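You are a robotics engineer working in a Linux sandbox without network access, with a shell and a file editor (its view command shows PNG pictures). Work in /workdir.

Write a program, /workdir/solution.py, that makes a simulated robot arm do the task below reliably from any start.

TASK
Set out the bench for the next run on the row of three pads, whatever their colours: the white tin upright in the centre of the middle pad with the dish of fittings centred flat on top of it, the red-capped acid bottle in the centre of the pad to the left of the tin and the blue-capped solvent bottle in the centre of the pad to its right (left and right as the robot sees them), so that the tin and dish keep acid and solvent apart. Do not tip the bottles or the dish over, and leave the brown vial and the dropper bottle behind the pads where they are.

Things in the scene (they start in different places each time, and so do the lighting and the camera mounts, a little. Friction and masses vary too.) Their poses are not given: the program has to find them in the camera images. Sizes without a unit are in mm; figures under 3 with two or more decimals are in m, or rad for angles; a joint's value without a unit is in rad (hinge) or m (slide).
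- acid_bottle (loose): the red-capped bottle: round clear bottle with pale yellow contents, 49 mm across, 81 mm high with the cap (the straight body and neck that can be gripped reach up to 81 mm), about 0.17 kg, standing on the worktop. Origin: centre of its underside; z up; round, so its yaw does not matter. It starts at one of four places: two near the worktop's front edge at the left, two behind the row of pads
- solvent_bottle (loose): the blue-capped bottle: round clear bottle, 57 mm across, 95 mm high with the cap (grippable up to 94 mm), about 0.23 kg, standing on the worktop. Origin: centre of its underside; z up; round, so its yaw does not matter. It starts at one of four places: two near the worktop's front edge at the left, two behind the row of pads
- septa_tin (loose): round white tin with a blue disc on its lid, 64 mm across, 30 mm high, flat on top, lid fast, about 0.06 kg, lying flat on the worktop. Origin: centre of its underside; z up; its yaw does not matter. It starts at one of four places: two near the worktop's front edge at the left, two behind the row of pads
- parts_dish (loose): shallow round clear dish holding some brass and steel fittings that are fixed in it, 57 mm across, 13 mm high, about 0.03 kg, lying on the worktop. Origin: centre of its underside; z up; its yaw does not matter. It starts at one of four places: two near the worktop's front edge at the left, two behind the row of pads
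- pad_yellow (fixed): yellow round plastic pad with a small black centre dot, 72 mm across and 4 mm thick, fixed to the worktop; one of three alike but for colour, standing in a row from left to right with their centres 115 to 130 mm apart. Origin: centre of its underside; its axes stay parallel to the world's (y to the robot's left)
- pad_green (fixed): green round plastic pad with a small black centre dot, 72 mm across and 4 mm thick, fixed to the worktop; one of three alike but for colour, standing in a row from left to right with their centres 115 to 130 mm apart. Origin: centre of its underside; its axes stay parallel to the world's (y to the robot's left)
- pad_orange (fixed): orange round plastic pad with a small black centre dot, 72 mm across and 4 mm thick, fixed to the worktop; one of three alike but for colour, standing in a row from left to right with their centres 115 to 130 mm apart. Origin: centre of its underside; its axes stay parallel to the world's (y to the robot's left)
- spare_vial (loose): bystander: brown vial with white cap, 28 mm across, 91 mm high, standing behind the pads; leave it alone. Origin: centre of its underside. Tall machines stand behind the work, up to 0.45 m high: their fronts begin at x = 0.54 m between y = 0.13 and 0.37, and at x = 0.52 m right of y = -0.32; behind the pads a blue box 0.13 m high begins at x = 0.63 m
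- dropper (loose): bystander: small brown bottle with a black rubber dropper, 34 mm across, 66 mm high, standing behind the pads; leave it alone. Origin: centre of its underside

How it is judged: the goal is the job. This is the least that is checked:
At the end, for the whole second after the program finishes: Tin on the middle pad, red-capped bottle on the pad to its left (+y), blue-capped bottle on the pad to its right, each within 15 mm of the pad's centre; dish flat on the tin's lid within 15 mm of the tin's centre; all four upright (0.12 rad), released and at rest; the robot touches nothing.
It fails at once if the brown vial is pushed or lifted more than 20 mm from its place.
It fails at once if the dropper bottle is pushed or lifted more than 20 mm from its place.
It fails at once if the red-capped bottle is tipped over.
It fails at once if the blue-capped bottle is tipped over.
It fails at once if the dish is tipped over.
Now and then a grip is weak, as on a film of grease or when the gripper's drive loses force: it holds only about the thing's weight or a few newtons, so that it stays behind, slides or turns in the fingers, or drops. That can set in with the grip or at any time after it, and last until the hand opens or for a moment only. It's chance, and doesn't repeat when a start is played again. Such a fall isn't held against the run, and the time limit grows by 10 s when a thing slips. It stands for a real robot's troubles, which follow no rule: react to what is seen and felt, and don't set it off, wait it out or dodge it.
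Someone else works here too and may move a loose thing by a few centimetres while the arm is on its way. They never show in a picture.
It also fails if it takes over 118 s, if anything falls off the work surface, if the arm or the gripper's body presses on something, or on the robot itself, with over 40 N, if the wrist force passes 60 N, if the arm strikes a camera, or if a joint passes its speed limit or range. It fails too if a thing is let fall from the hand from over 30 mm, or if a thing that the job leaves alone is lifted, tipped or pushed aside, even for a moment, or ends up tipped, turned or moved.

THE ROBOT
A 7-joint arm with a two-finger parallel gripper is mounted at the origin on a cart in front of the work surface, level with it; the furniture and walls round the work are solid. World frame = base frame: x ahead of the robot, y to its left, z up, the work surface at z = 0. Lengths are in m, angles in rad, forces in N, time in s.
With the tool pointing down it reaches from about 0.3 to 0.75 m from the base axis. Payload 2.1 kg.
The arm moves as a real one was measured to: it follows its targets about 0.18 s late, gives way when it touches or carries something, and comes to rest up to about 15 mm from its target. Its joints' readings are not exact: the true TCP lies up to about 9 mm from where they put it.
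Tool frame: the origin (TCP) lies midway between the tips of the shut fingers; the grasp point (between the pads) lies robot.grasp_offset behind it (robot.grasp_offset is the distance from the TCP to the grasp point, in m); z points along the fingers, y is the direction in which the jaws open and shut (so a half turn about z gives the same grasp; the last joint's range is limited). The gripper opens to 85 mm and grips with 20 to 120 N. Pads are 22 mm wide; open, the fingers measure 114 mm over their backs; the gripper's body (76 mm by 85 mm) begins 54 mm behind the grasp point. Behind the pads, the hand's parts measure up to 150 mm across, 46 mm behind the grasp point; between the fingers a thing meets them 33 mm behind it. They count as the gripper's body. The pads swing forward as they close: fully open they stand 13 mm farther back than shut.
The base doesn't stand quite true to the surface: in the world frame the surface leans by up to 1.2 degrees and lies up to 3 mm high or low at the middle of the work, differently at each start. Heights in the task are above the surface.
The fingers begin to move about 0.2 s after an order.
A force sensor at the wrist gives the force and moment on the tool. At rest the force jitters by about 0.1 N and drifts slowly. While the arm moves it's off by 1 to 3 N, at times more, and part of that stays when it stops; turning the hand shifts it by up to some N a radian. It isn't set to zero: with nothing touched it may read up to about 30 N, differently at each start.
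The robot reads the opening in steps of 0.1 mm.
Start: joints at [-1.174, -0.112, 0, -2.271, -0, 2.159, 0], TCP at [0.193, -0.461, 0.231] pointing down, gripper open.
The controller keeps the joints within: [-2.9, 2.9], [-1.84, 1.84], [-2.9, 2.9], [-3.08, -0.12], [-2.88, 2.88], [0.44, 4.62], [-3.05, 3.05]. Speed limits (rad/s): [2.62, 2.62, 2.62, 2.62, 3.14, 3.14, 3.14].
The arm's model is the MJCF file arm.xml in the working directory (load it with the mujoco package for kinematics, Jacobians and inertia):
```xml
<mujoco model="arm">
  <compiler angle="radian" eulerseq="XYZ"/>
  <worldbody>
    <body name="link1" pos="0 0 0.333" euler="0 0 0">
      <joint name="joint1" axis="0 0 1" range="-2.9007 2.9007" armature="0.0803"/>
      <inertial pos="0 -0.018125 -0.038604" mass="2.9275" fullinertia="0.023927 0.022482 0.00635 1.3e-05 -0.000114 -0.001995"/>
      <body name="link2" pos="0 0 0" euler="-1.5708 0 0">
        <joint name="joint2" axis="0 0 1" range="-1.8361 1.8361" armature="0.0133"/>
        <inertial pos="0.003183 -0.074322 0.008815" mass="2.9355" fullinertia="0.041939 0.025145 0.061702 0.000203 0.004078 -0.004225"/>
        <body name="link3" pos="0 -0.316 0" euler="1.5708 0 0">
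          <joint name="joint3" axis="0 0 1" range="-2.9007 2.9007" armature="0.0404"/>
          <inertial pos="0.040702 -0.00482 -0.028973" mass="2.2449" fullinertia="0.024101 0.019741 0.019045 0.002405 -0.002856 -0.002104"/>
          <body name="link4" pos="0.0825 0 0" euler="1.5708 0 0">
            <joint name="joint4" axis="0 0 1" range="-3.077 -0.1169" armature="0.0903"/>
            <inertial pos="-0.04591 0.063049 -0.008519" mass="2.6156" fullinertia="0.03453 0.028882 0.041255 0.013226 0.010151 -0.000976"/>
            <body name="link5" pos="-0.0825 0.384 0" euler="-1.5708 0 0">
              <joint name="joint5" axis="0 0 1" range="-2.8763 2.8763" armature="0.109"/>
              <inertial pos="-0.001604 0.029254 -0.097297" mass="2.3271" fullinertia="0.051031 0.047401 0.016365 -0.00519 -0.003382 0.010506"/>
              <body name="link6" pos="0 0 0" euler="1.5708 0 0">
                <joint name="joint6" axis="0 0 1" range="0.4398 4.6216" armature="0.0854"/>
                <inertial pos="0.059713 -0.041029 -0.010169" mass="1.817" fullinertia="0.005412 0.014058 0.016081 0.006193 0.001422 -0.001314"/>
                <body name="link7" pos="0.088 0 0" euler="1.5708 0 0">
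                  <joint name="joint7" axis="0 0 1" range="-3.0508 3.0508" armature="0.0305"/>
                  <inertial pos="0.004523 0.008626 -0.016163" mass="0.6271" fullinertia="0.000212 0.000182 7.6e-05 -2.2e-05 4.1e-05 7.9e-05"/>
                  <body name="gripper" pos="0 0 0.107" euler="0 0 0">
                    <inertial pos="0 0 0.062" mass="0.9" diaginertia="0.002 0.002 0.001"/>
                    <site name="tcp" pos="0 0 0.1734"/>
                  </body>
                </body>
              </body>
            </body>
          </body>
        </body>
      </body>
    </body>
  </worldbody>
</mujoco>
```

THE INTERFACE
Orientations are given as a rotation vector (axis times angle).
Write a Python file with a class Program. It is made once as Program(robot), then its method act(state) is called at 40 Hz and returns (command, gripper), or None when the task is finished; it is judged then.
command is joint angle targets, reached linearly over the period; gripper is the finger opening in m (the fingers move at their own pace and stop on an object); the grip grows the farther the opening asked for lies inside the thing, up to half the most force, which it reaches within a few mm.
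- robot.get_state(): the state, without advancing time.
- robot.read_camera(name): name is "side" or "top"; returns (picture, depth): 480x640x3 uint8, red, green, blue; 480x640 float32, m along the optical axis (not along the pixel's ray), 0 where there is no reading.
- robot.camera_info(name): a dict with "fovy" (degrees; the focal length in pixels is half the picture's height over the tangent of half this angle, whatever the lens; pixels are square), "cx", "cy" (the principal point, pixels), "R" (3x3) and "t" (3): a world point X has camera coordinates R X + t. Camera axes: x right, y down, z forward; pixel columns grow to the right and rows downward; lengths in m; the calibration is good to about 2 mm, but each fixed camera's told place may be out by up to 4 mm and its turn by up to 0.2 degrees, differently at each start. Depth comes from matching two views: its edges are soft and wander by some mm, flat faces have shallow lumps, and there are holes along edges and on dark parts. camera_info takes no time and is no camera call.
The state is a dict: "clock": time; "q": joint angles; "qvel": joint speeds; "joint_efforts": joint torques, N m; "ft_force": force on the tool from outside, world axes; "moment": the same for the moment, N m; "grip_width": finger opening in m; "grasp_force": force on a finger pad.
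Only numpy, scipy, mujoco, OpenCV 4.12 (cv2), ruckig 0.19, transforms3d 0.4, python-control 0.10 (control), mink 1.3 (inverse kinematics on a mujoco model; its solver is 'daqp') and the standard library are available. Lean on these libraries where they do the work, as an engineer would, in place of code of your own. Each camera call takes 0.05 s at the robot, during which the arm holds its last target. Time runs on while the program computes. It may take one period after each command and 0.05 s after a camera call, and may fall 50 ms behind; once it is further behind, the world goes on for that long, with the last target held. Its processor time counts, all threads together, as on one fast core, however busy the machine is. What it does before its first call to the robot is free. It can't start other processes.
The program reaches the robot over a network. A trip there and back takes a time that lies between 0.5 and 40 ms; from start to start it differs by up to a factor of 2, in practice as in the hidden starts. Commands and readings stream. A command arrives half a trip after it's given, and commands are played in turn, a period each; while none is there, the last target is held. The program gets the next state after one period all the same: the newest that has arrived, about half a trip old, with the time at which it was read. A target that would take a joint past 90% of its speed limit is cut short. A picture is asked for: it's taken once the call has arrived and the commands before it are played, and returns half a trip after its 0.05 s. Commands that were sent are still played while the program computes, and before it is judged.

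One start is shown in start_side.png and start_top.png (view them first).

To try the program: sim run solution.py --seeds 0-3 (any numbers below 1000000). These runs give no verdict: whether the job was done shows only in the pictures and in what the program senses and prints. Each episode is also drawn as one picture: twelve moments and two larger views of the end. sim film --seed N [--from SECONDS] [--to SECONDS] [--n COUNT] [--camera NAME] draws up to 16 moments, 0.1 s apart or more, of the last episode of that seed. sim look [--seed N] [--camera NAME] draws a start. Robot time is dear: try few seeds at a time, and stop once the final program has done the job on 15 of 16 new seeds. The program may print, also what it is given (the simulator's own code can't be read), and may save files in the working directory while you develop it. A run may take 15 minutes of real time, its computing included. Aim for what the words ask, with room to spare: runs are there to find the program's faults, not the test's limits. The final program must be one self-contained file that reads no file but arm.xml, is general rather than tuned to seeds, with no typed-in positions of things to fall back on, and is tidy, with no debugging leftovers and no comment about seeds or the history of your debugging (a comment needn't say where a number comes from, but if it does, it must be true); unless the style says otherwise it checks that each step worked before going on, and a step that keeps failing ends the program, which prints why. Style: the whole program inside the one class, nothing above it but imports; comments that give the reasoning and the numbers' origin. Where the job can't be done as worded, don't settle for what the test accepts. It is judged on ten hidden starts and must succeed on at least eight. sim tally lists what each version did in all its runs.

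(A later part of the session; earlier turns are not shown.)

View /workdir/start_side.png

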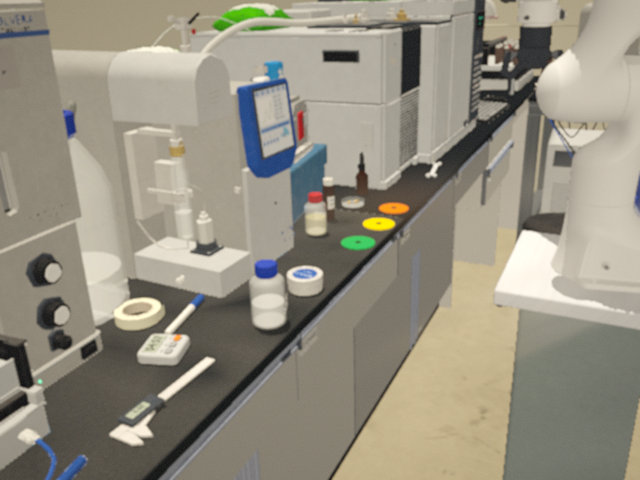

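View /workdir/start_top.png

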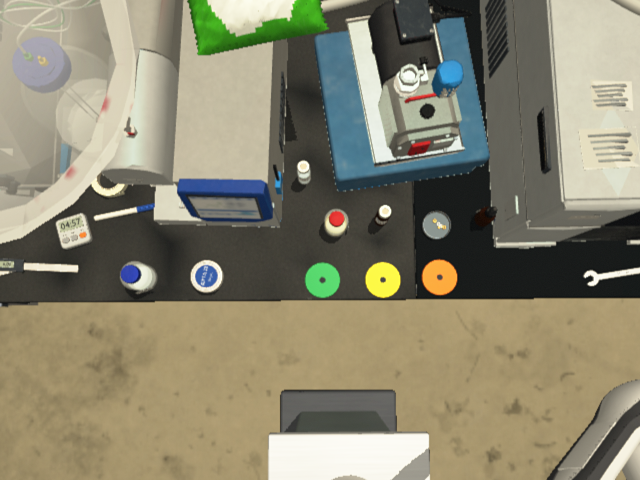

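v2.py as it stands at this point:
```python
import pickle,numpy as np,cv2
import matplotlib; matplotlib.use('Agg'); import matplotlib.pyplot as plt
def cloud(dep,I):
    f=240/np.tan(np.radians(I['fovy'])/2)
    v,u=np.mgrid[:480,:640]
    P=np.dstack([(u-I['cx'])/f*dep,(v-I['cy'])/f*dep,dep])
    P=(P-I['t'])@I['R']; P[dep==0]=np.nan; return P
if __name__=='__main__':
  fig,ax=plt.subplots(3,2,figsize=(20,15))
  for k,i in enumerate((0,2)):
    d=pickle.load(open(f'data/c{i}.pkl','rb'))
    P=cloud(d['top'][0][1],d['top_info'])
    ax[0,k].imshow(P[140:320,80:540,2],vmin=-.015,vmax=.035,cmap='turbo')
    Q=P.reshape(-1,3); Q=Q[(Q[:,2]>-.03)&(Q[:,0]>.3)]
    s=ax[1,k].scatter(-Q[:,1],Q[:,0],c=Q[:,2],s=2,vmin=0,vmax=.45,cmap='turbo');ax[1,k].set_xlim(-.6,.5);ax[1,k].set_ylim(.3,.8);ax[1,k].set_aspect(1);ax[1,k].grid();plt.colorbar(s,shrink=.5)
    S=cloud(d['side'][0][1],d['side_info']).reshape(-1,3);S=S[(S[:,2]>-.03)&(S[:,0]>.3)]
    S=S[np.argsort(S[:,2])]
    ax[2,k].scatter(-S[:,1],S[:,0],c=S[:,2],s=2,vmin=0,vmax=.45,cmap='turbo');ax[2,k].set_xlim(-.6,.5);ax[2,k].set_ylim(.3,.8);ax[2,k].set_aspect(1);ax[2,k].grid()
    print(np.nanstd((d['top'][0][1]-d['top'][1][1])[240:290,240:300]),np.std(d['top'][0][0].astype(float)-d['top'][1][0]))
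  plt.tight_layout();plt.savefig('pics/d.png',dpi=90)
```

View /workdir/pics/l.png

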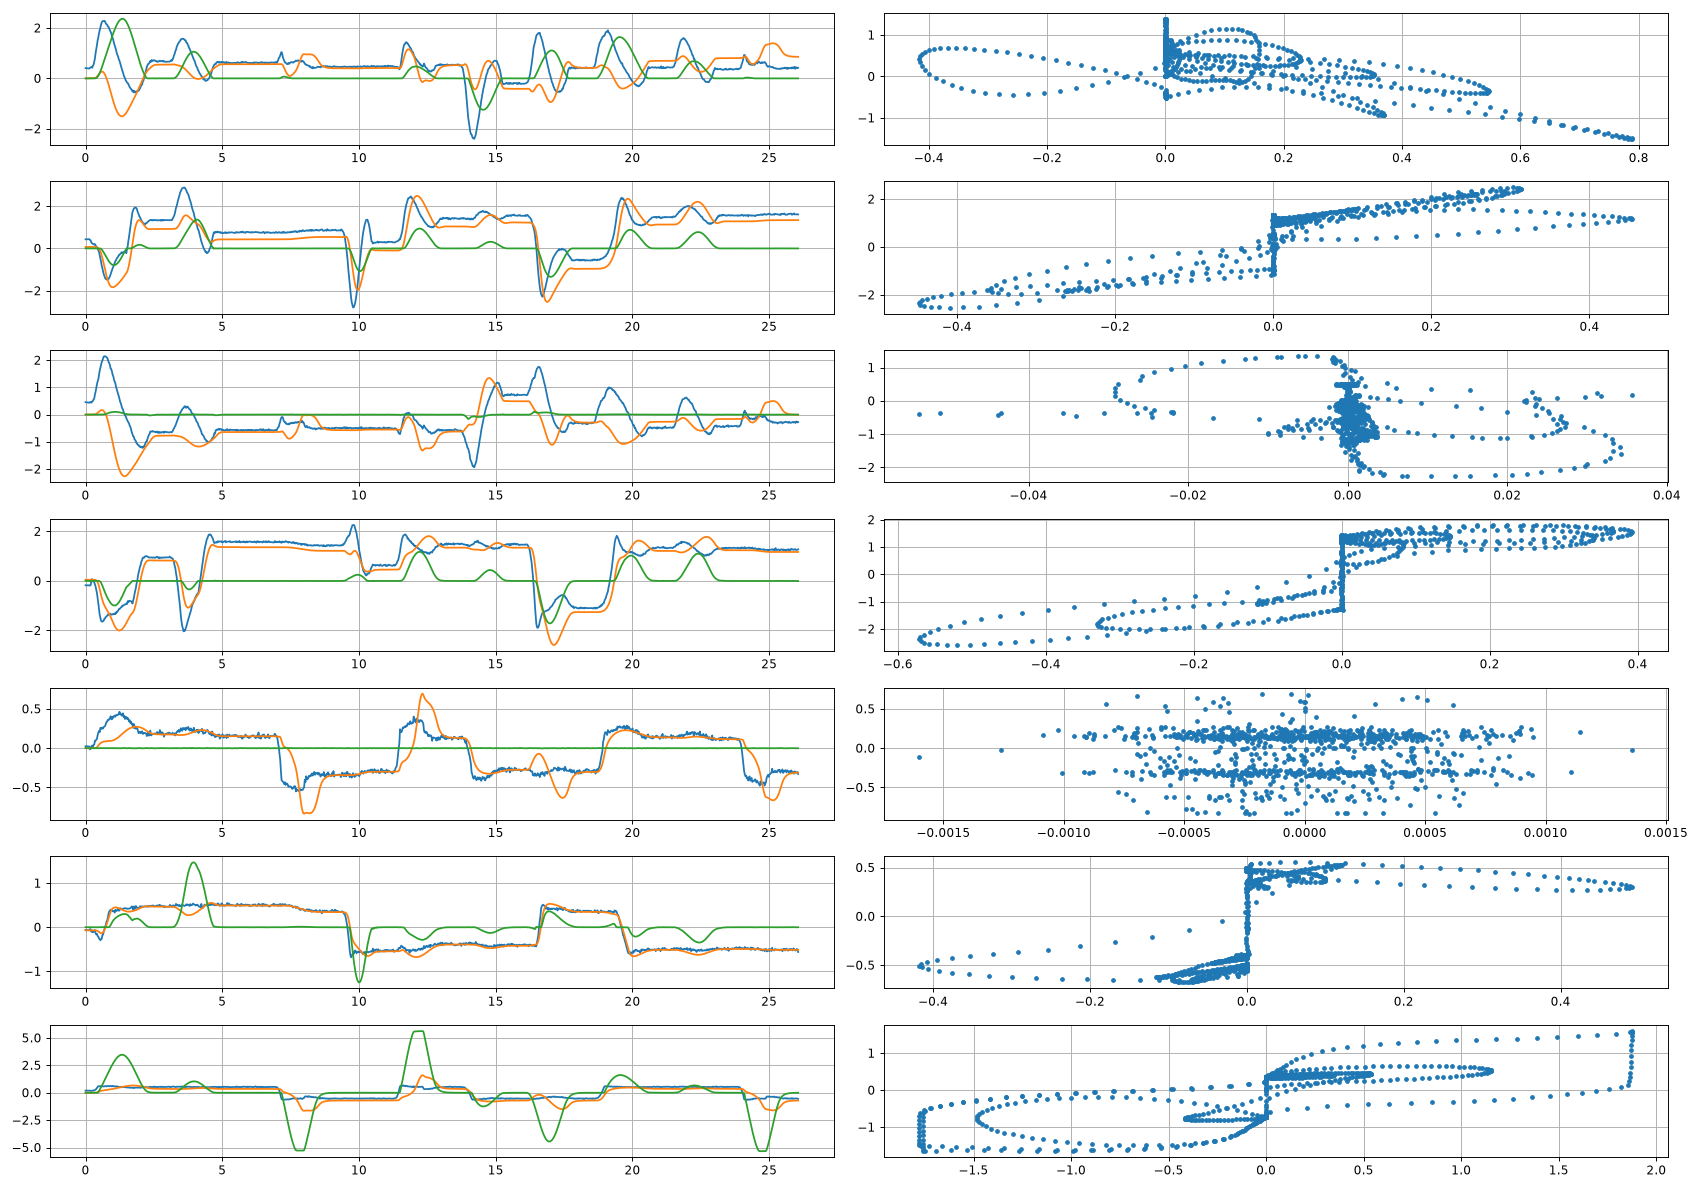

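```bash
cd /workdir; cat > v4.py <<'E'
import pickle,numpy as np,cv2
from v2 import cloud
np.set_printoptions(precision=4,suppress=True,linewidth=150)
def plane(P):
    Q=P.reshape(-1,3);Q=Q[(Q[:,0]>.44)&(Q[:,0]<.66)&(Q[:,1]>-.5)&(Q[:,1]<.5)&(abs(Q[:,2])<.025)]
    A=np.c_[Q[:,:2],np.ones(len(Q))];k=np.ones(len(Q),bool)
    for tol in(.01,.006,.004,.004,.004):
        c=np.linalg.lstsq(A[k],Q[k,2],rcond=None)[0];k=abs(A@c-Q[:,2])<tol
    return c
def ortho(im,I,c,h):
    f=240/np.tan(np.radians(I['fovy'])/2)
    x,y=np.meshgrid(.66-np.arange(260)*.001,.5-np.arange(850)*.001,indexing='ij')
    C=np.dstack([x,y,c[0]*x+c[1]*y+c[2]+h])@I['R'].T+I['t']
    return cv2.remap(im,(C[...,0]/C[...,2]*f+I['cx']).astype('f4'),(C[...,1]/C[...,2]*f+I['cy']).astype('f4'),cv2.INTER_CUBIC)
R=[]
for i in range(8):
    d=pickle.load(open(f'data/c{i}.pkl','rb'));P=cloud(d['top'][0][1],d['top_info']);c=plane(P);c2=plane(cloud(d['side'][0][1],d['side_info']))
    print(c[:2],c@[.5,0,1],c2[:2],c2@[.5,0,1])
    im=d['top'][0][0];o=ortho(im,d['top_info'],c,.04)
    h=P[...,2]-P[...,0]*c[0]-P[...,1]*c[1]-c[2]
    hh=ortho(cv2.applyColorMap((np.nan_to_num(h,nan=0)*2500).clip(0,255).astype('u1'),cv2.COLORMAP_TURBO)[...,::-1]*~np.isnan(h)[...,None],d['top_info'],c,.04)
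    g=((o/255.)**.5*255).astype('u1')
    R.append(np.hstack([g[20:150,430:],hh[20:150,430:]]))
cv2.imwrite('pics/t.png',cv2.resize(np.vstack(R),None,fx=1.8,fy=1.8)[...,::-1])
E
python3 v4.py
```

View /workdir/pics/t.png

```text
[-0.0095  0.0025] -0.001038551448141768 [ 0.004  -0.0038] 0.0023832527588006514
[0.0189 0.0037] -0.005507090707725969 [0.0216 0.0017] 0.0041690758066342485
[0.0058 0.0151] 0.0035407531730555163 [0.0111 0.0188] -0.007049147763092664
[0.001  0.0112] 0.010782678649365498 [0.0252 0.0141] -0.0010393398921339624
[0.0053 0.0197] 0.0012237457072362087 [0.0109 0.0199] -0.000210229924363493
[-0.0097  0.0035] 0.0021544524349614283 [0.0002 0.0014] 0.006443649361979521
[-0.0136 -0.006 ] 0.0027949064191281426 [-0.0064 -0.0042] 0.0001861388321701702
[0.0075 0.0165] -0.001390058332907185 [0.0101 0.0146] 0.003979259131757425
```

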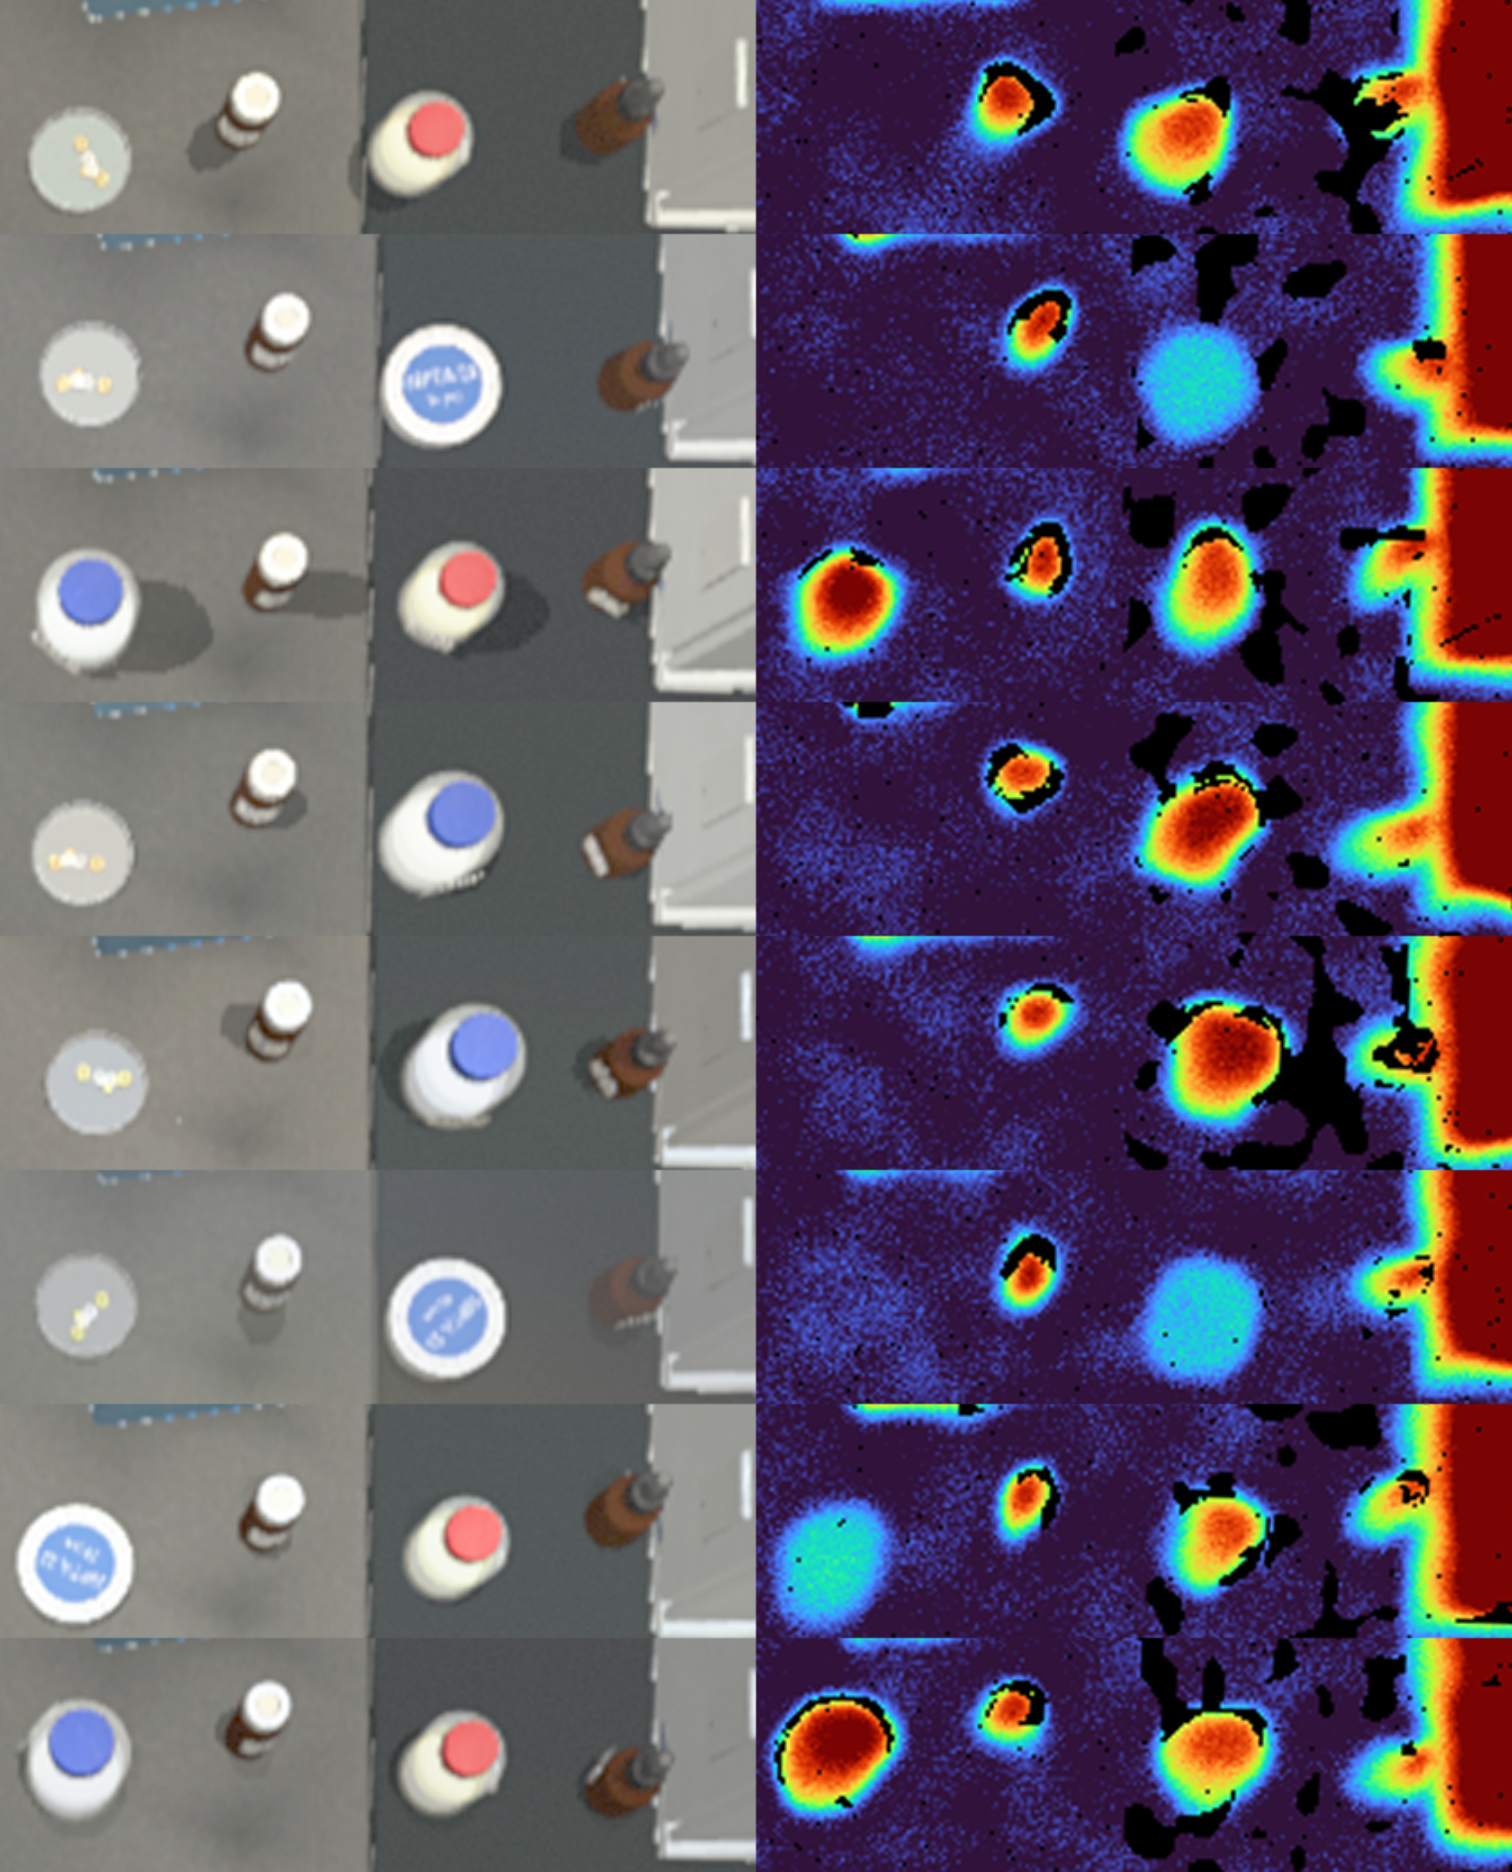

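```bash
cd /workdir; cat > solution.py <<'E'
import collections
import functools

import cv2
import mink
import mujoco
import numpy as np
import ruckig
from scipy import ndimage, sparse
from scipy.sparse import csgraph
from scipy.spatial.transform import Rotation


class Program:
    """Sets out acid | tin with dish | solvent on the row of pads."""

    class GiveUp(Exception):
        """The job cannot go on; the message says why."""

    DT = 0.025
    OPEN = 0.085

    Thing = collections.namedtuple("Thing", "radius height width tips mass")
    THINGS = {
        "acid": Thing(0.0245, 0.081, 0.030, 0.067, 0.17),
        "solvent": Thing(0.0285, 0.095, 0.035, 0.079, 0.23),
        "tin": Thing(0.032, 0.030, 0.064, 0.009, 0.06),
        "dish": Thing(0.0285, 0.013, 0.057, 0.003, 0.03),
    }
    PAD_RADIUS, PAD_HEIGHT = 0.036, 0.004
    MACHINES = ((0.54, 0.13, 0.37, 0.45), (0.52, -1.0, -0.31, 0.45), (0.63, -0.31, 0.13, 0.13))
    CLEAR_X, CLEAR_Z = 0.34, 0.135
    CENTRED, ACCEPTED = 0.005, 0.010
    VIEW_X, VIEW_Y, VIEW_SHAPE = 0.65, 0.52, (240, 850)

    LAG = 0.21
    JOINT_STIFFNESS = np.diag([40.0, 30, 50, 25, 35, 25, 10])
    FLANGE_STIFFNESS = np.diag([400.0, 400, 400, 15, 15, 15])
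    FRICTION = np.array([0.45, 1.05, 0, 1.2, 0, 0.42, 0.5])

    def __init__(self, robot):
        self.model = mujoco.MjModel.from_xml_path("arm.xml")
        self.measured = mink.Configuration(self.model)
        self.wanted = mink.Configuration(self.model)
        self.tcp_task = mink.FrameTask("tcp", "site", 1.0, 1.0)
        self.elbow_task = mink.PostureTask(self.model, [0, 0, 1.0, 0, 0, 0, 0])
        self.elbow_task.set_target(np.zeros(7))
        self.robot = robot
        self.cameras = {name: robot.camera_info(name) for name in ("top", "side")}
        self.slope = np.zeros(2)
        self.depth_plane = None
        self.bias = np.zeros(3)
        self.trim = np.zeros(6)
        self.rubbing = np.zeros(7)
        self.trimming = True
        self.load = 0.0
        self.opening = self.OPEN
        self.history = collections.deque(maxlen=40)
        self.forces = collections.deque(maxlen=8)
        self.pose = None
        self.steps = self.run()

    def act(self, state):
        self.state = state
        self.forces.append(state["ft_force"])
        self.measured.update(state["q"])
        if self.pose is None:
            self.wanted.update(state["q"])
            self.pose = self.hand()
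        try:
            next(self.steps)
        except StopIteration:
            return None
        return self.servo(), self.opening

    # ---------------------------------------------------------------- the job

    def run(self):
        try:
            yield from self.job()
            print("Done.")
        except self.GiveUp as why:
            print("Stopped:", why)

    def job(self):
        self.survey()
        yield from self.calibrate()
        tries = collections.Counter()
        self.look()
        name = self.choose(self.misplaced(tries))
        while True:
            yield from self.stand_back(name)
            self.look()
            todo = self.misplaced(tries)
            if not todo:
                return
            name = self.choose(todo)
            tries[name] += 1
            if tries[name] > 5:
                raise self.GiveUp(f"the {name} is still not in place after five tries")
            trouble = yield from self.transfer(name)
            if trouble:
                print(f"{self.state['clock']:.1f} s, {name}: {trouble}")
            else:
                yield from self.stand_back(None)
                self.look()
                error = self.at[name][:2] - self.goal(name, self.at)[:2]
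                jaw = np.array([-np.sin(self.pose[3]), np.cos(self.pose[3])])
                print(f"{self.state['clock']:.1f} s, {name}: placed", np.round(error * 1e3, 1), round(error @ jaw * 1e3, 1))
                if np.linalg.norm(error) < 0.02:
                    self.shift_bias(np.r_[0.8 * (error @ jaw) * jaw, 0])
                todo = self.misplaced(tries)
                if not todo:
                    return
                name = self.choose(todo)

    def goal(self, name, at):
        if name == "dish":
            return at["tin"] + [0, 0, self.THINGS["tin"].height]
        return np.r_[self.pads[("acid", "tin", "solvent").index(name)], self.PAD_HEIGHT]

    def misplaced(self, tries):
        todo = []
        for name in self.THINGS:
            limit = self.CENTRED if tries[name] < 3 and self.state["clock"] < 85 else self.ACCEPTED
            if np.linalg.norm(self.at[name] - self.goal(name, self.at)) > limit:
                todo.append(name)
        return todo

    def transfer(self, name):
        thing = self.THINGS[name]
        _, path = self.route(name, self.at)
        start, goal = self.at[name], self.goal(name, self.at)
        grip_z = thing.tips - self.tip_retreat(thing.width)
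        path = path + [0, 0, grip_z, 0]
        pick = np.r_[start[:2], start[2] + grip_z, path[0, 3]]
        above = self.at_height(pick, start[2] + thing.height + 0.012)

        self.opening = self.OPEN
        yield from self.move([[self.CLEAR_X, pick[1], self.CLEAR_Z, pick[3]], self.at_height(pick, self.CLEAR_Z)], 0.35)
        if (yield from self.move([above], 0.15, self.bump_guard(8.0))):
            yield from self.rise()
            return "met something on the way down"
        yield from self.settle()
        if self.has_moved(name):
            yield from self.rise()
            return "it has been moved"
        if (yield from self.move([pick], 0.05, self.bump_guard(4.0))):
            yield from self.rise()
            return "a finger landed on something"
        yield from self.settle()

        self.trimming = False
        while self.opening > thing.width - 0.009:
            self.opening -= 0.06 * self.DT
            yield
        yield from self.wait(0.45)
        if not self.holds(thing) or self.state["grasp_force"] < 15:
            trouble = f"poor grip ({self.state['grip_width'] * 1e3:.0f} mm, {self.state['grasp_force']:.0f} N)"
            yield from self.release()
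            return trouble

        self.load, self.trimming = thing.mass * 9.81, True
        bump = self.bump_guard(12.0)
        lost = lambda: not self.holds(thing)
        stopped = yield from self.move(path[:1], 0.08, lost)
        if not stopped:
            stopped = yield from self.move(path, 0.16, lambda: lost() or bump())
        if not stopped:
            yield from self.settle()
        if lost():
            self.load = 0.0
            yield from self.wait(0.4)
            yield from self.release()
            return "it slipped out of the fingers"
        if stopped:
            raise self.GiveUp(f"the {name} met something while it was carried")

        landed = yield from self.touch_down(goal[2] + grip_z, 3.0 + 0.6 * self.load)
        slipped = lost()
        yield from self.release()
        if slipped:
            return "it slipped while being set down"
        if not landed:
            return "felt no landing"

    def holds(self, thing):
        return abs(self.state["grip_width"] - thing.width) < 0.005

    def release(self):
        self.trimming, self.load = False, 0.0
        while self.opening < self.OPEN:
            self.opening = min(self.OPEN, self.opening + 0.1 * self.DT)
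            yield
        yield from self.wait(0.3)
        self.trimming = True
        yield from self.rise()

    def calibrate(self):
        self.opening = 0.0
        over = np.r_[self.pads[1], self.CLEAR_Z, -np.pi / 2]
        yield from self.move([[self.CLEAR_X, -0.3, 0.2, over[3]], [self.CLEAR_X + 0.04, over[1], 0.15, over[3]],
                              over, self.at_height(over, 0.03)], 0.35)
        yield from self.settle()
        if not (yield from self.touch_down(self.PAD_HEIGHT, 3.0, 0.012)):
            raise self.GiveUp("the fingertips did not find the middle pad")
        tips = self.find_fingertips()
        self.shift_bias(np.r_[tips, self.PAD_HEIGHT] - self.hand()[:3])
        self.trimming = True
        yield from self.rise()
        self.opening = self.OPEN
        yield from self.stand_back(None)

    def find_fingertips(self):
        self.robot.read_camera("side")
        return self.hand()[:2]

    def shift_bias(self, change):
        self.bias += change
        self.pose = self.pose + np.r_[change, 0]

    # ---------------------------------------------------------------- motion

    @staticmethod
    def at_height(pose, z):
        return np.array([pose[0], pose[1], z, pose[3]])

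    @staticmethod
    def tip_retreat(width):
        return 0.013 * (width / 0.085) ** 2.5

    def surface(self, points):
        return (points[..., :2] - [0.5, 0.0]) @ self.slope

    def hand(self):
        frame = self.measured.get_transform_frame_to_world("tcp", "site")
        p, x_axis = frame.translation(), frame.rotation().as_matrix()[:, 0]
        return np.r_[p + self.bias - [0, 0, self.surface(p)], np.arctan2(x_axis[1], x_axis[0])]

    def servo(self):
        p = self.pose[:3] - self.bias
        p[2] += self.surface(p)
        turn = Rotation.from_euler("xz", [np.pi, self.pose[3]])
        now = self.state["clock"]
        self.history.append((now, p, turn))
        _, due_p, due_turn = min(self.history, key=lambda h: abs(h[0] - now + self.LAG))
        if self.trimming:
            frame = self.measured.get_transform_frame_to_world("tcp", "site")
            error = np.r_[due_p - frame.translation(),
                          (due_turn * Rotation.from_matrix(frame.rotation().as_matrix()).inv()).as_rotvec()]
            error -= np.clip(error, -1, 1).clip(-np.repeat([0.0004, 0.003], 3), np.repeat([0.0004, 0.003], 3))
            recent = self.history[max(0, len(self.history) - 14)]
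            speed = (np.linalg.norm(p - recent[1]) + 0.1 * (turn * recent[2].inv()).magnitude()) / 0.35
            self.trim += 1.8 * self.DT * error / (1 + (speed / 0.04) ** 2)
            self.trim = self.trim.clip(-np.repeat([0.015, 0.05], 3), np.repeat([0.015, 0.05], 3))

        before = self.wanted.q
        aim = mink.SO3.from_matrix((Rotation.from_rotvec(self.trim[3:]) * turn).as_matrix())
        self.tcp_task.set_target(mink.SE3.from_rotation_and_translation(aim, p + self.trim[:3]))
        for _ in range(2):
            velocity = mink.solve_ik(self.wanted, [self.tcp_task, self.elbow_task], self.DT, "daqp", 1e-6)
            self.wanted.integrate_inplace(velocity, self.DT)
        step = self.wanted.q - before
        self.rubbing += (np.sign(step) - self.rubbing) * (1 - np.exp(-np.abs(step) / 0.002))

        jac = np.zeros((6, 7))
        mujoco.mj_jacBody(self.model, self.wanted.data, jac[:3], jac[3:], self.model.body("gripper").id)
        stiffness = self.JOINT_STIFFNESS + jac.T @ self.FLANGE_STIFFNESS @ jac
        return self.wanted.q + np.linalg.solve(stiffness, self.FRICTION * self.rubbing + jac[2] * self.load)

    def wait(self, seconds):
        for _ in range(round(seconds / self.DT)):
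            yield

    def move(self, waypoints, speed, guard=None):
        points = np.vstack([self.pose, waypoints])
        along = np.r_[0, np.cumsum(np.linalg.norm(np.diff(points, axis=0) * [1, 1, 1, 0.22], axis=1) + 1e-9)]
        limits, timing = ruckig.InputParameter(1), ruckig.Trajectory(1)
        limits.target_position = [along[-1]]
        limits.max_velocity, limits.max_acceleration, limits.max_jerk = [speed], [max(0.4, 3 * speed)], [10.0]
        ruckig.Ruckig(1).calculate(limits, timing)
        times = np.arange(-0.1, timing.duration + 0.125, self.DT).clip(0, timing.duration)
        s = [timing.at_time(t)[0][0] for t in times]
        poses = np.column_stack([np.interp(s, along, column) for column in points.T])
        for pose in ndimage.gaussian_filter1d(poses, 2.5, axis=0, mode="nearest"):
            self.pose = pose
            yield
            if guard and guard():
                return True
        self.pose = points[-1]
        return False

    def settle(self):
        yield from self.wait(0.3)
        for _ in range(40):
            if np.linalg.norm((self.hand() - self.pose)[:3]) < 0.0015:
                return
            yield

    def bump_guard(self, newtons):
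        tare = np.mean(self.forces, axis=0)
        return lambda: np.linalg.norm(np.mean(list(self.forces)[-3:], axis=0) - tare) > newtons

    def touch_down(self, z, newtons, doubt=0.006):
        tare = np.mean(self.forces, axis=0)[2]
        felt = lambda: np.mean(list(self.forces)[-3:], axis=0)[2] - tare > newtons
        landed = yield from self.move([self.at_height(self.pose, z + doubt)], 0.05, felt)
        self.trimming = False
        if not landed:
            landed = yield from self.move([self.at_height(self.pose, z - doubt - 0.016)], 0.02, felt)
        self.pose = self.at_height(self.pose, self.hand()[2] - 0.002)
        yield from self.wait(0.3)
        return landed

    def rise(self):
        yield from self.move([self.at_height(self.pose, min(self.CLEAR_Z, self.pose[2] + 0.03))], 0.08)
        yield from self.move([self.at_height(self.pose, self.CLEAR_Z)], 0.25)

    def stand_back(self, name):
        back = np.r_[self.CLEAR_X, self.pose[1], self.CLEAR_Z, self.pose[3]]
        y = self.at[name][1] if name else back[1]
        yield from self.move([back, [back[0], y, back[2], back[3]]], 0.35)
        yield from self.wait(0.25)

    # ---------------------------------------------------------------- planning

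    def gaps(self, xy, yaw, obstacles, width, thing=None):
        """Horizontal gaps between hand parts and obstacles, with the TCP height that clears each."""
        finger = width / 2 + 0.004
        knuckle = 0.050 + 0.008 * width / self.OPEN
        parts = [(0, side * y, r, z) for side in (-1, 1) for y, r, z in
                 ((finger, 0.013, self.tip_retreat(width)), (knuckle, 0.019, 0.035), (0.03, 0.022, 0.045))]
        parts += [(0, 0, 0.043, 0.07), (0, 0, 0.05, 0.17), (0.042, -0.042, 0.032, 0.18)]
        if thing:
            parts.append((0, 0, thing.radius, self.tip_retreat(width) - thing.tips))
        c, s = np.cos(yaw), np.sin(yaw)
        for a, b, r, z in parts:
            x, y = xy[0] + a * c - b * s, xy[1] + a * s + b * c
            for ox, oy, radius, top in obstacles:
                yield np.hypot(x - ox, y - oy) - r - radius, top - z
            for front, right, left, top in self.MACHINES:
                dx, dy = front - x, np.maximum(right - y, y - left)
                yield np.hypot(dx.clip(0), dy.clip(0)) + np.maximum(dx, dy).clip(max=0) - r + 0.01, top - z

    def route(self, name, at):
        thing, start, goal = self.THINGS[name], at[name], self.goal(name, at)
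        stacked = at["dish"][2] > 0.02
        others = {n: (*p[:2], self.THINGS[n].radius, p[2] + self.THINGS[n].height) for n, p in at.items()
                  if n != name and not (n == "dish" and name == "tin" and stacked)}
        obstacles = list(others.values()) + self.bystanders
        grip_z = thing.tips - self.tip_retreat(thing.width)
        yaws = np.radians(np.arange(-135, 31, 15))

        def end_cost(p, held):
            around = [o for o in obstacles if not (o is others.get("tin") and name == "dish" and p[2] > 0.02)]
            gap = np.min([g for g, z in self.gaps(p, yaws, around, self.OPEN) if z + 0.008 > p[2] + grip_z], axis=0)
            if held and any(np.hypot(*(p[:2] - o[:2])) < thing.radius + o[2] + 0.003 for o in around):
                gap = gap - 1
            return np.where(gap > 0, 3 * (1 - gap / 0.03).clip(0) ** 2, 100 - 1000 * gap)

        xs = np.arange(min(start[0], goal[0]), 0.625, 0.01)
        ys = np.arange(min(start[1], goal[1]) - 0.05, max(start[1], goal[1]) + 0.06, 0.01)
        x, y, yaw = np.meshgrid(xs, ys, yaws, indexing="ij")
        headroom = max(0.02, thing.height - thing.tips + 0.004)
        lift = np.full(x.shape, headroom + self.PAD_HEIGHT)
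        crowding = np.zeros(x.shape)
        for gap, z in self.gaps((x, y), yaw, obstacles, thing.width, thing):
            needed = z - grip_z + headroom
            if needed > 0.16:
                crowding = np.maximum(crowding, 20 * (1 - gap / 0.025).clip(0) ** 2)
            elif needed > headroom:
                lift = np.where(gap < 0.016, np.maximum(lift, needed), lift)
        toll = 1 + (lift - headroom) / 0.012 + crowding + 1e4 * (np.arctan2(y, x) - yaw > 2.9)

        index = np.arange(x.size).reshape(x.shape)
        rows, cols, costs = [], [], []
        for step in ((1, 0, 0), (0, 1, 0), (1, 1, 0), (1, -1, 0), (0, 0, 1)):
            a = tuple(slice(max(0, -d), n - max(0, d)) for d, n in zip(step, x.shape))
            b = tuple(slice(max(0, d), n - max(0, -d)) for d, n in zip(step, x.shape))
            length = np.linalg.norm(np.multiply(step, (0.01, 0.01, 0.05)))
            rows.append(index[a].ravel())
            cols.append(index[b].ravel())
            costs.append(length * (toll[a] + toll[b]).ravel() / 2)
        source, sink = x.size, x.size + 1
        for node, p in ((source, start), (sink, goal)):
            cell = np.abs(xs - p[0]).argmin(), np.abs(ys - p[1]).argmin()
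            rows.append(np.full(len(yaws), node))
            cols.append(index[cell])
            costs.append(end_cost(p, node == sink) + 0.01 * toll[cell] + 0.03 * np.abs(yaws + np.pi / 2))
        graph = sparse.csr_matrix((np.concatenate(costs), (np.concatenate(rows), np.concatenate(cols))),
                                  shape=(sink + 1, sink + 1))
        total, previous = csgraph.dijkstra(graph, directed=False, indices=sink, return_predecessors=True)
        nodes = [previous[source]]
        while previous[nodes[-1]] != sink:
            nodes.append(previous[nodes[-1]])
        path = np.column_stack([v.ravel()[[nodes[0]] + nodes + [nodes[-1]]] for v in (x, y, lift, yaw)])
        path[:2, :2], path[-2:, :2] = start[:2], goal[:2]
        along = np.r_[0, np.cumsum(np.linalg.norm(np.diff(path[:, :2], axis=0), axis=1))]
        path[:, 2] = np.max(path[:, 2] - 1.5 * (np.abs(along[:, None] - along) - 0.01).clip(0), axis=1)
        return total[source], path

    def choose(self, todo):
        @functools.cache
        def best(left):
            at = dict(self.at)
            for name in self.THINGS:
                if name in todo and name not in left:
                    at[name] = self.goal(name, at)
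            options = [(self.route(name, at)[0] + best(left - {name})[0], name) for name in left
                       if name != "dish" or "tin" not in left]
            return min(options, default=(0.0, None))

        name = best(frozenset(todo))[1]
        if self.route(name, self.at)[0] > 100:
            raise self.GiveUp(f"there is no room for the hand to move the {name}")
        return name

    # ---------------------------------------------------------------- vision

    def focal(self, camera):
        return 240 / np.tan(np.radians(self.cameras[camera]["fovy"]) / 2)

    def project(self, camera, points):
        info = self.cameras[camera]
        points = np.array(points, float)
        points[..., 2] += self.surface(points)
        c = points @ info["R"].T + info["t"]
        return c[..., :2] / c[..., 2:] * self.focal(camera) + [info["cx"], info["cy"]]

    def rays(self, camera, pixels):
        info = self.cameras[camera]
        flat = (np.asarray(pixels) - [info["cx"], info["cy"]]) / self.focal(camera)
        return -info["t"] @ info["R"], flat @ info["R"][:2] + info["R"][2]

    def locate(self, camera, pixel, z):
        eye, ray = self.rays(camera, pixel)
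        reach = (z + self.surface(eye) - eye[2]) / (ray[2] - ray[:2] @ self.slope)
        return (eye + reach * ray)[:2]

    def cloud(self, camera, depth):
        eye, rays = self.rays(camera, np.dstack(np.meshgrid(np.arange(640), np.arange(480))))
        return eye + rays * np.where(depth > 0, depth, np.nan)[..., None]

    def fit_worktop(self, cloud):
        p = cloud.reshape(-1, 3)
        p = p[(np.abs(p - [0.55, 0, 0]) < [0.11, 0.5, 0.03]).all(axis=1)]
        design, keep = np.c_[p[:, :2], np.ones(len(p))], np.ones(len(p), bool)
        for tolerance in (0.01, 0.006, 0.004, 0.004, 0.004):
            plane = np.linalg.lstsq(design[keep], p[keep, 2], rcond=None)[0]
            keep = np.abs(design @ plane - p[:, 2]) < tolerance
        return plane

    def read_top(self):
        picture, depth = self.robot.read_camera("top")
        cloud = self.cloud("top", depth)
        if self.depth_plane is None:
            self.depth_plane = self.fit_worktop(cloud)
        return picture, cloud[..., 2] - cloud[..., :2] @ self.depth_plane[:2] - self.depth_plane[2]

    def blobs(self, mask, heights, z):
        """Patches of a top-view mask on the worktop: (centre, diameter, measured height), if at height z."""
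        contours, _ = cv2.findContours(mask.astype(np.uint8), cv2.RETR_EXTERNAL, cv2.CHAIN_APPROX_SIMPLE)
        for contour in contours:
            if len(contour) < 5:
                continue
            inside = cv2.fillConvexPoly(np.zeros(mask.shape, np.uint8), cv2.convexHull(contour), 1)
            m = cv2.moments(inside, True)
            pixel = np.array([m["m10"], m["m01"]]) / m["m00"]
            centre = self.locate("top", pixel, z)
            if m["m00"] > 25 and 0.42 < centre[0] < 0.64 and -0.31 < centre[1] < 0.5:
                scale = np.linalg.norm(self.locate("top", pixel + [1, 0], z) - centre)
                seen = heights[inside > 0]
                seen = seen[np.isfinite(seen)]
                yield centre, 2 * scale * np.sqrt(m["m00"] / np.pi), np.percentile(seen, 70) if len(seen) else np.nan

    def find_disc(self, what, mask, heights, z, diameter):
        found = [(abs(d / diameter - 1), tuple(centre)) for centre, d, height in self.blobs(mask, heights, z)
                 if abs(d / diameter - 1) < 0.3 and not abs(height - z) > 0.022]
        if not found:
            raise self.GiveUp(f"cannot see the {what} standing upright")
        return np.array(min(found)[1])

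    def survey(self):
        picture, heights = self.read_top()
        self.side_empty, depth = self.robot.read_camera("side")
        self.slope = self.depth_plane[:2].copy()
        self.slope[1] = (self.slope[1] + self.fit_worktop(self.cloud("side", depth))[1]) / 2
        hue, sat, val = cv2.split(cv2.cvtColor(picture, cv2.COLOR_RGB2HSV))
        coloured = (hue > 8) & (hue < 85) & (sat > 95) & (val > 110) & ~(heights < -0.05)
        pads = [c for c, d, _ in self.blobs(coloured, heights, self.PAD_HEIGHT) if abs(d - 2 * self.PAD_RADIUS) < 0.01]
        if len(pads) != 3:
            raise self.GiveUp(f"found {len(pads)} pads instead of three")
        self.pads = sorted(pads, key=lambda p: -p[1])

        self.find_things(picture, heights)
        red, green, blue = cv2.split(picture.astype(np.float32))
        white = (sat < 70) & (val > 170) & ~(heights < 0.05)
        brown = (red - green > 6) & (red > 1.25 * green) & (val < 130)
        apart = lambda c: all(np.linalg.norm(c - p[:2]) > 0.04 for p in self.at.values())
        vials = [(*c, 0.016, 0.093) for c, d, h in self.blobs(white, heights, 0.091) if 0.015 < d < 0.04 and h < 0.11 and apart(c)]
        browns = [(*c, 0.022, 0.1) for c, d, _ in self.blobs(brown, heights, 0.035) if 0.02 < d < 0.055 and apart(c)
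                  and all(np.linalg.norm(c - v[:2]) > 0.04 for v in vials)]
        self.bystanders = vials + browns
        if not vials or not browns:
            raise self.GiveUp("cannot see both the vial and the dropper bottle, so cannot keep clear of them")

    def look(self):
        self.find_things(*self.read_top())
        self.side_before = self.robot.read_camera("side")[0]

    def find_things(self, picture, heights):
        red, green, blue = cv2.split(picture.astype(np.float32))
        is_red = (red - np.maximum(green, blue) > 0.45 * red) & (red > 90) & (green - blue < 0.25 * red)
        is_blue = (blue - red > 0.25 * blue) & (blue - red > 30)
        at = {}
        for name, mask, diameter in (("acid", is_red, 0.030), ("solvent", is_blue, 0.035), ("tin", is_blue, 0.044)):
            z = self.THINGS[name].height
            xy = self.find_disc(name, mask, heights, z, diameter)
            base = self.ground(xy, self.THINGS[name].radius)
            at[name] = np.r_[self.locate("top", self.project("top", np.r_[xy, z]), z + base), base]
        at["dish"] = self.find_dish(picture, at)
        self.at = at

    def ground(self, xy, radius):
        on_pad = min(np.linalg.norm(xy - pad) for pad in self.pads) < self.PAD_RADIUS
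        return self.PAD_HEIGHT if on_pad else 0.0

    def rectify(self, picture, x, y, z):
        pixels = self.project("top", np.stack(np.broadcast_arrays(x, y, z), axis=-1)).astype(np.float32)
        return cv2.remap(picture, pixels[..., 0], pixels[..., 1], cv2.INTER_LINEAR).astype(np.float32)

    def find_dish(self, picture, at):
        radius = self.THINGS["dish"].radius
        step = 0.002
        x, y = np.meshgrid(np.arange(0.39, 0.67, step), np.arange(-0.33, 0.54, step), indexing="ij")
        view = self.rectify(picture, x, y, 0.005)
        angles = np.linspace(0, 2 * np.pi, 24, endpoint=False)
        ring = np.c_[np.cos(angles), np.sin(angles)]
        shifted = lambda d: np.roll(view[..., 2], -np.round(d / step).astype(int), (0, 1))
        score = np.sort([shifted((radius - 0.004) * u) - shifted((radius + 0.005) * u) for u in ring], axis=0)[5]
        for p in at.values():
            score[np.hypot(x - p[0], y - p[1]) < 0.04] = 0
        score[(x < 0.43) | (x > 0.63) | (y < -0.29) | (y > 0.5)] = 0
        self.dish_score = score.max()
        if score.max() < 15:
            return self.goal("dish", at)
        xy = np.array([x.flat[score.argmax()], y.flat[score.argmax()]])
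        radii = np.arange(-0.007, 0.0071, 0.0005) + radius
        for _ in range(3):
            spokes = xy + radii[:, None, None] * ring
            profile = self.rectify(picture, spokes[..., 0], spokes[..., 1], 0.005)[..., 2]
            edge = radii[ndimage.gaussian_filter1d(profile, 3, axis=0, order=1, mode="nearest").argmin(axis=0)]
            xy = xy + 2 * np.mean((edge - np.median(edge)).clip(-0.002, 0.002)[:, None] * ring, axis=0)
        return np.r_[xy, self.ground(xy, radius)]

    def has_moved(self, name):
        picture = self.robot.read_camera("side")[0]
        thing, p = self.THINGS[name], self.at[name]
        angles = np.linspace(0, 2 * np.pi, 16, endpoint=False)
        outline = self.project("side", [p + [thing.radius * np.cos(a), thing.radius * np.sin(a), z]
                                        for a in angles for z in (0, thing.height)])
        u, v, w, h = cv2.boundingRect(outline.astype(np.float32))
        reach = 16
        match = cv2.matchTemplate(picture[v - reach:v + h + reach, u - reach:u + w + reach],
                                  self.side_before[v:v + h, u:u + w], cv2.TM_CCOEFF_NORMED)
        _, likeness, _, where = cv2.minMaxLoc(match)
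        print("   match", name, round(likeness, 2), round(match[reach, reach], 2), np.subtract(where, reach))
        return np.abs(np.subtract(where, reach)).max() > 1 or likeness < 0.6
E
cat > off.py <<'E'
import pickle,numpy as np,time,sys,glob
from solution import Program
np.set_printoptions(precision=4,suppress=True,linewidth=170)
class R:
    def __init__(s,d):s.d=d
    def camera_info(s,n):return s.d[n+'_info']
    def read_camera(s,n):return s.d[n][0]
for f in sorted(glob.glob('data/c*.pkl')):
    p=Program(R(pickle.load(open(f,'rb'))));p.state={'clock':0}
    try:
        t=time.time();p.survey();t1=time.time()-t
        print(f,np.array(p.pads).ravel(),np.array(p.bystanders)[:,:2].ravel(),getattr(p,'dish_score',0),t1)
        todo=list(p.THINGS)
        while todo:
            t=time.time();n=p.choose(todo);t=time.time()-t;c,path=p.route(n,p.at)
            print('   ',n,p.at[n],'cost %.2f maxlift %.3f maxx %.3f'%(c,path[:,2].max(),path[:,0].max()),np.degrees(path[[0,-1],3]),round(t,2))
            p.at[n]=p.goal(n,p.at);todo.remove(n)
    except p.GiveUp as e: print(f,e)
E
python3 off.py
```

```text
data/c0.pkl [ 0.4666  0.1051  0.4602 -0.0146  0.4647 -0.138 ] [ 0.5782 -0.0663  0.4823 -0.1524  0.5747 -0.2707] 89.0 0.15164470672607422
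data/c0.pkl there is no room for the hand to move the solvent
data/c1.pkl [ 0.4695  0.081   0.4691 -0.0445  0.4717 -0.1687] [ 0.582  -0.0824  0.5603 -0.2816] 98.0 0.20316648483276367
    tin [ 0.5577 -0.1759  0.    ] cost 0.50 maxlift 0.029 maxx 0.558 [-135. -135.] 0.31
    dish [0.5672 0.0199 0.    ] cost 0.82 maxlift 0.054 maxx 0.567 [-15. -15.] 0.19
    solvent [0.4665 0.3946 0.    ] cost 2.09 maxlift 0.101 maxx 0.546 [-45. -45.] 0.09
    acid [0.4691 0.2869 0.    ] cost 0.37 maxlift 0.024 maxx 0.470 [-30. -30.] 0.03
data/c2.pkl [ 0.4567  0.047   0.462  -0.0766  0.4574 -0.2059] [ 0.5809 -0.0825  0.4321 -0.18    0.4335 -0.2244  0.4727 -0.2015  0.5822 -0.2762] 101.0 0.19689011573791504
data/c2.pkl there is no room for the hand to move the solvent
data/c3.pkl [ 0.4605  0.0469  0.4673 -0.0804  0.4683 -0.2   ] [ 0.5928 -0.0762  0.5646 -0.2797] 93.0 0.12913298606872559
    tin [0.4756 0.3988 0.    ] cost 1.72 maxlift 0.106 maxx 0.476 [-45. -45.] 0.19
    acid [0.4765 0.2805 0.    ] cost 0.56 maxlift 0.024 maxx 0.476 [-30. -30.] 0.09
    dish [0.5632 0.0234 0.    ] cost 0.53 maxlift 0.054 maxx 0.563 [-30. -30.] 0.03
    solvent [ 0.57   -0.1774  0.    ] cost 0.37 maxlift 0.024 maxx 0.570 [15. 15.] 0.01
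data/c4.pkl [ 0.4628  0.0836  0.4657 -0.032   0.4642 -0.1606] [ 0.5914 -0.0845  0.5711 -0.281 ] 87.0 0.15462303161621094
    tin [0.4739 0.4096 0.    ] cost 1.74 maxlift 0.106 maxx 0.474 [-45. -30.] 0.17
    dish [0.5635 0.0162 0.    ] cost 0.52 maxlift 0.054 maxx 0.564 [-15. -15.] 0.07
    acid [0.4699 0.2831 0.    ] cost 0.36 maxlift 0.024 maxx 0.473 [-30. -30.] 0.03
    solvent [ 0.5685 -0.1882  0.    ] cost 0.38 maxlift 0.024 maxx 0.568 [-30. -30.] 0.01
data/c5.pkl [ 0.4626  0.0544  0.4645 -0.0756  0.4674 -0.2012] [ 0.5824 -0.08    0.6383  0.4419  0.5733 -0.2791] 67.0 0.1346111297607422
    solvent [0.4758 0.4111 0.    ] cost 1.79 maxlift 0.101 maxx 0.477 [-45. -45.] 0.31
    acid [0.4629 0.2976 0.    ] cost 0.41 maxlift 0.024 maxx 0.463 [-30. -30.] 0.12
    tin [ 0.5605 -0.1803  0.    ] cost 0.64 maxlift 0.029 maxx 0.560 [-135. -135.] 0.04
    dish [0.5702 0.0222 0.    ] cost 0.76 maxlift 0.054 maxx 0.570 [-30. -30.] 0.02
data/c6.pkl [ 0.4591  0.0663  0.4644 -0.0577  0.4682 -0.1848] [ 0.5795 -0.0798  0.5811 -0.2765] 81.0 0.15734362602233887
    solvent [0.4742 0.4048 0.    ] cost 0.97 maxlift 0.033 maxx 0.474 [-45. -45.] 0.25
    tin [0.5539 0.0278 0.    ] cost 0.26 maxlift 0.029 maxx 0.554 [-30. -30.] 0.09
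    dish [0.4709 0.2899 0.    ] cost 0.80 maxlift 0.054 maxx 0.474 [-30. -30.] 0.07
    acid [ 0.5627 -0.1846  0.    ] cost 0.97 maxlift 0.067 maxx 0.563 [-30. -30.] 0.02
data/c7.pkl [ 0.4669  0.0352  0.4651 -0.0881  0.4639 -0.2144] [ 0.5922 -0.0731  0.6349  0.4443  0.5591 -0.2758] 81.0 0.1562190055847168
    solvent [0.5719 0.0267 0.    ] cost 0.49 maxlift 0.024 maxx 0.572 [-15. -15.] 0.28
    tin [0.4684 0.2906 0.    ] cost 0.60 maxlift 0.029 maxx 0.468 [-30. -30.] 0.11
    dish [0.4609 0.4022 0.    ] cost 0.94 maxlift 0.054 maxx 0.465 [-45. -45.] 0.09
    acid [ 0.5713 -0.1828  0.    ] cost 1.11 maxlift 0.067 maxx 0.571 [30. 30.] 0.02
```

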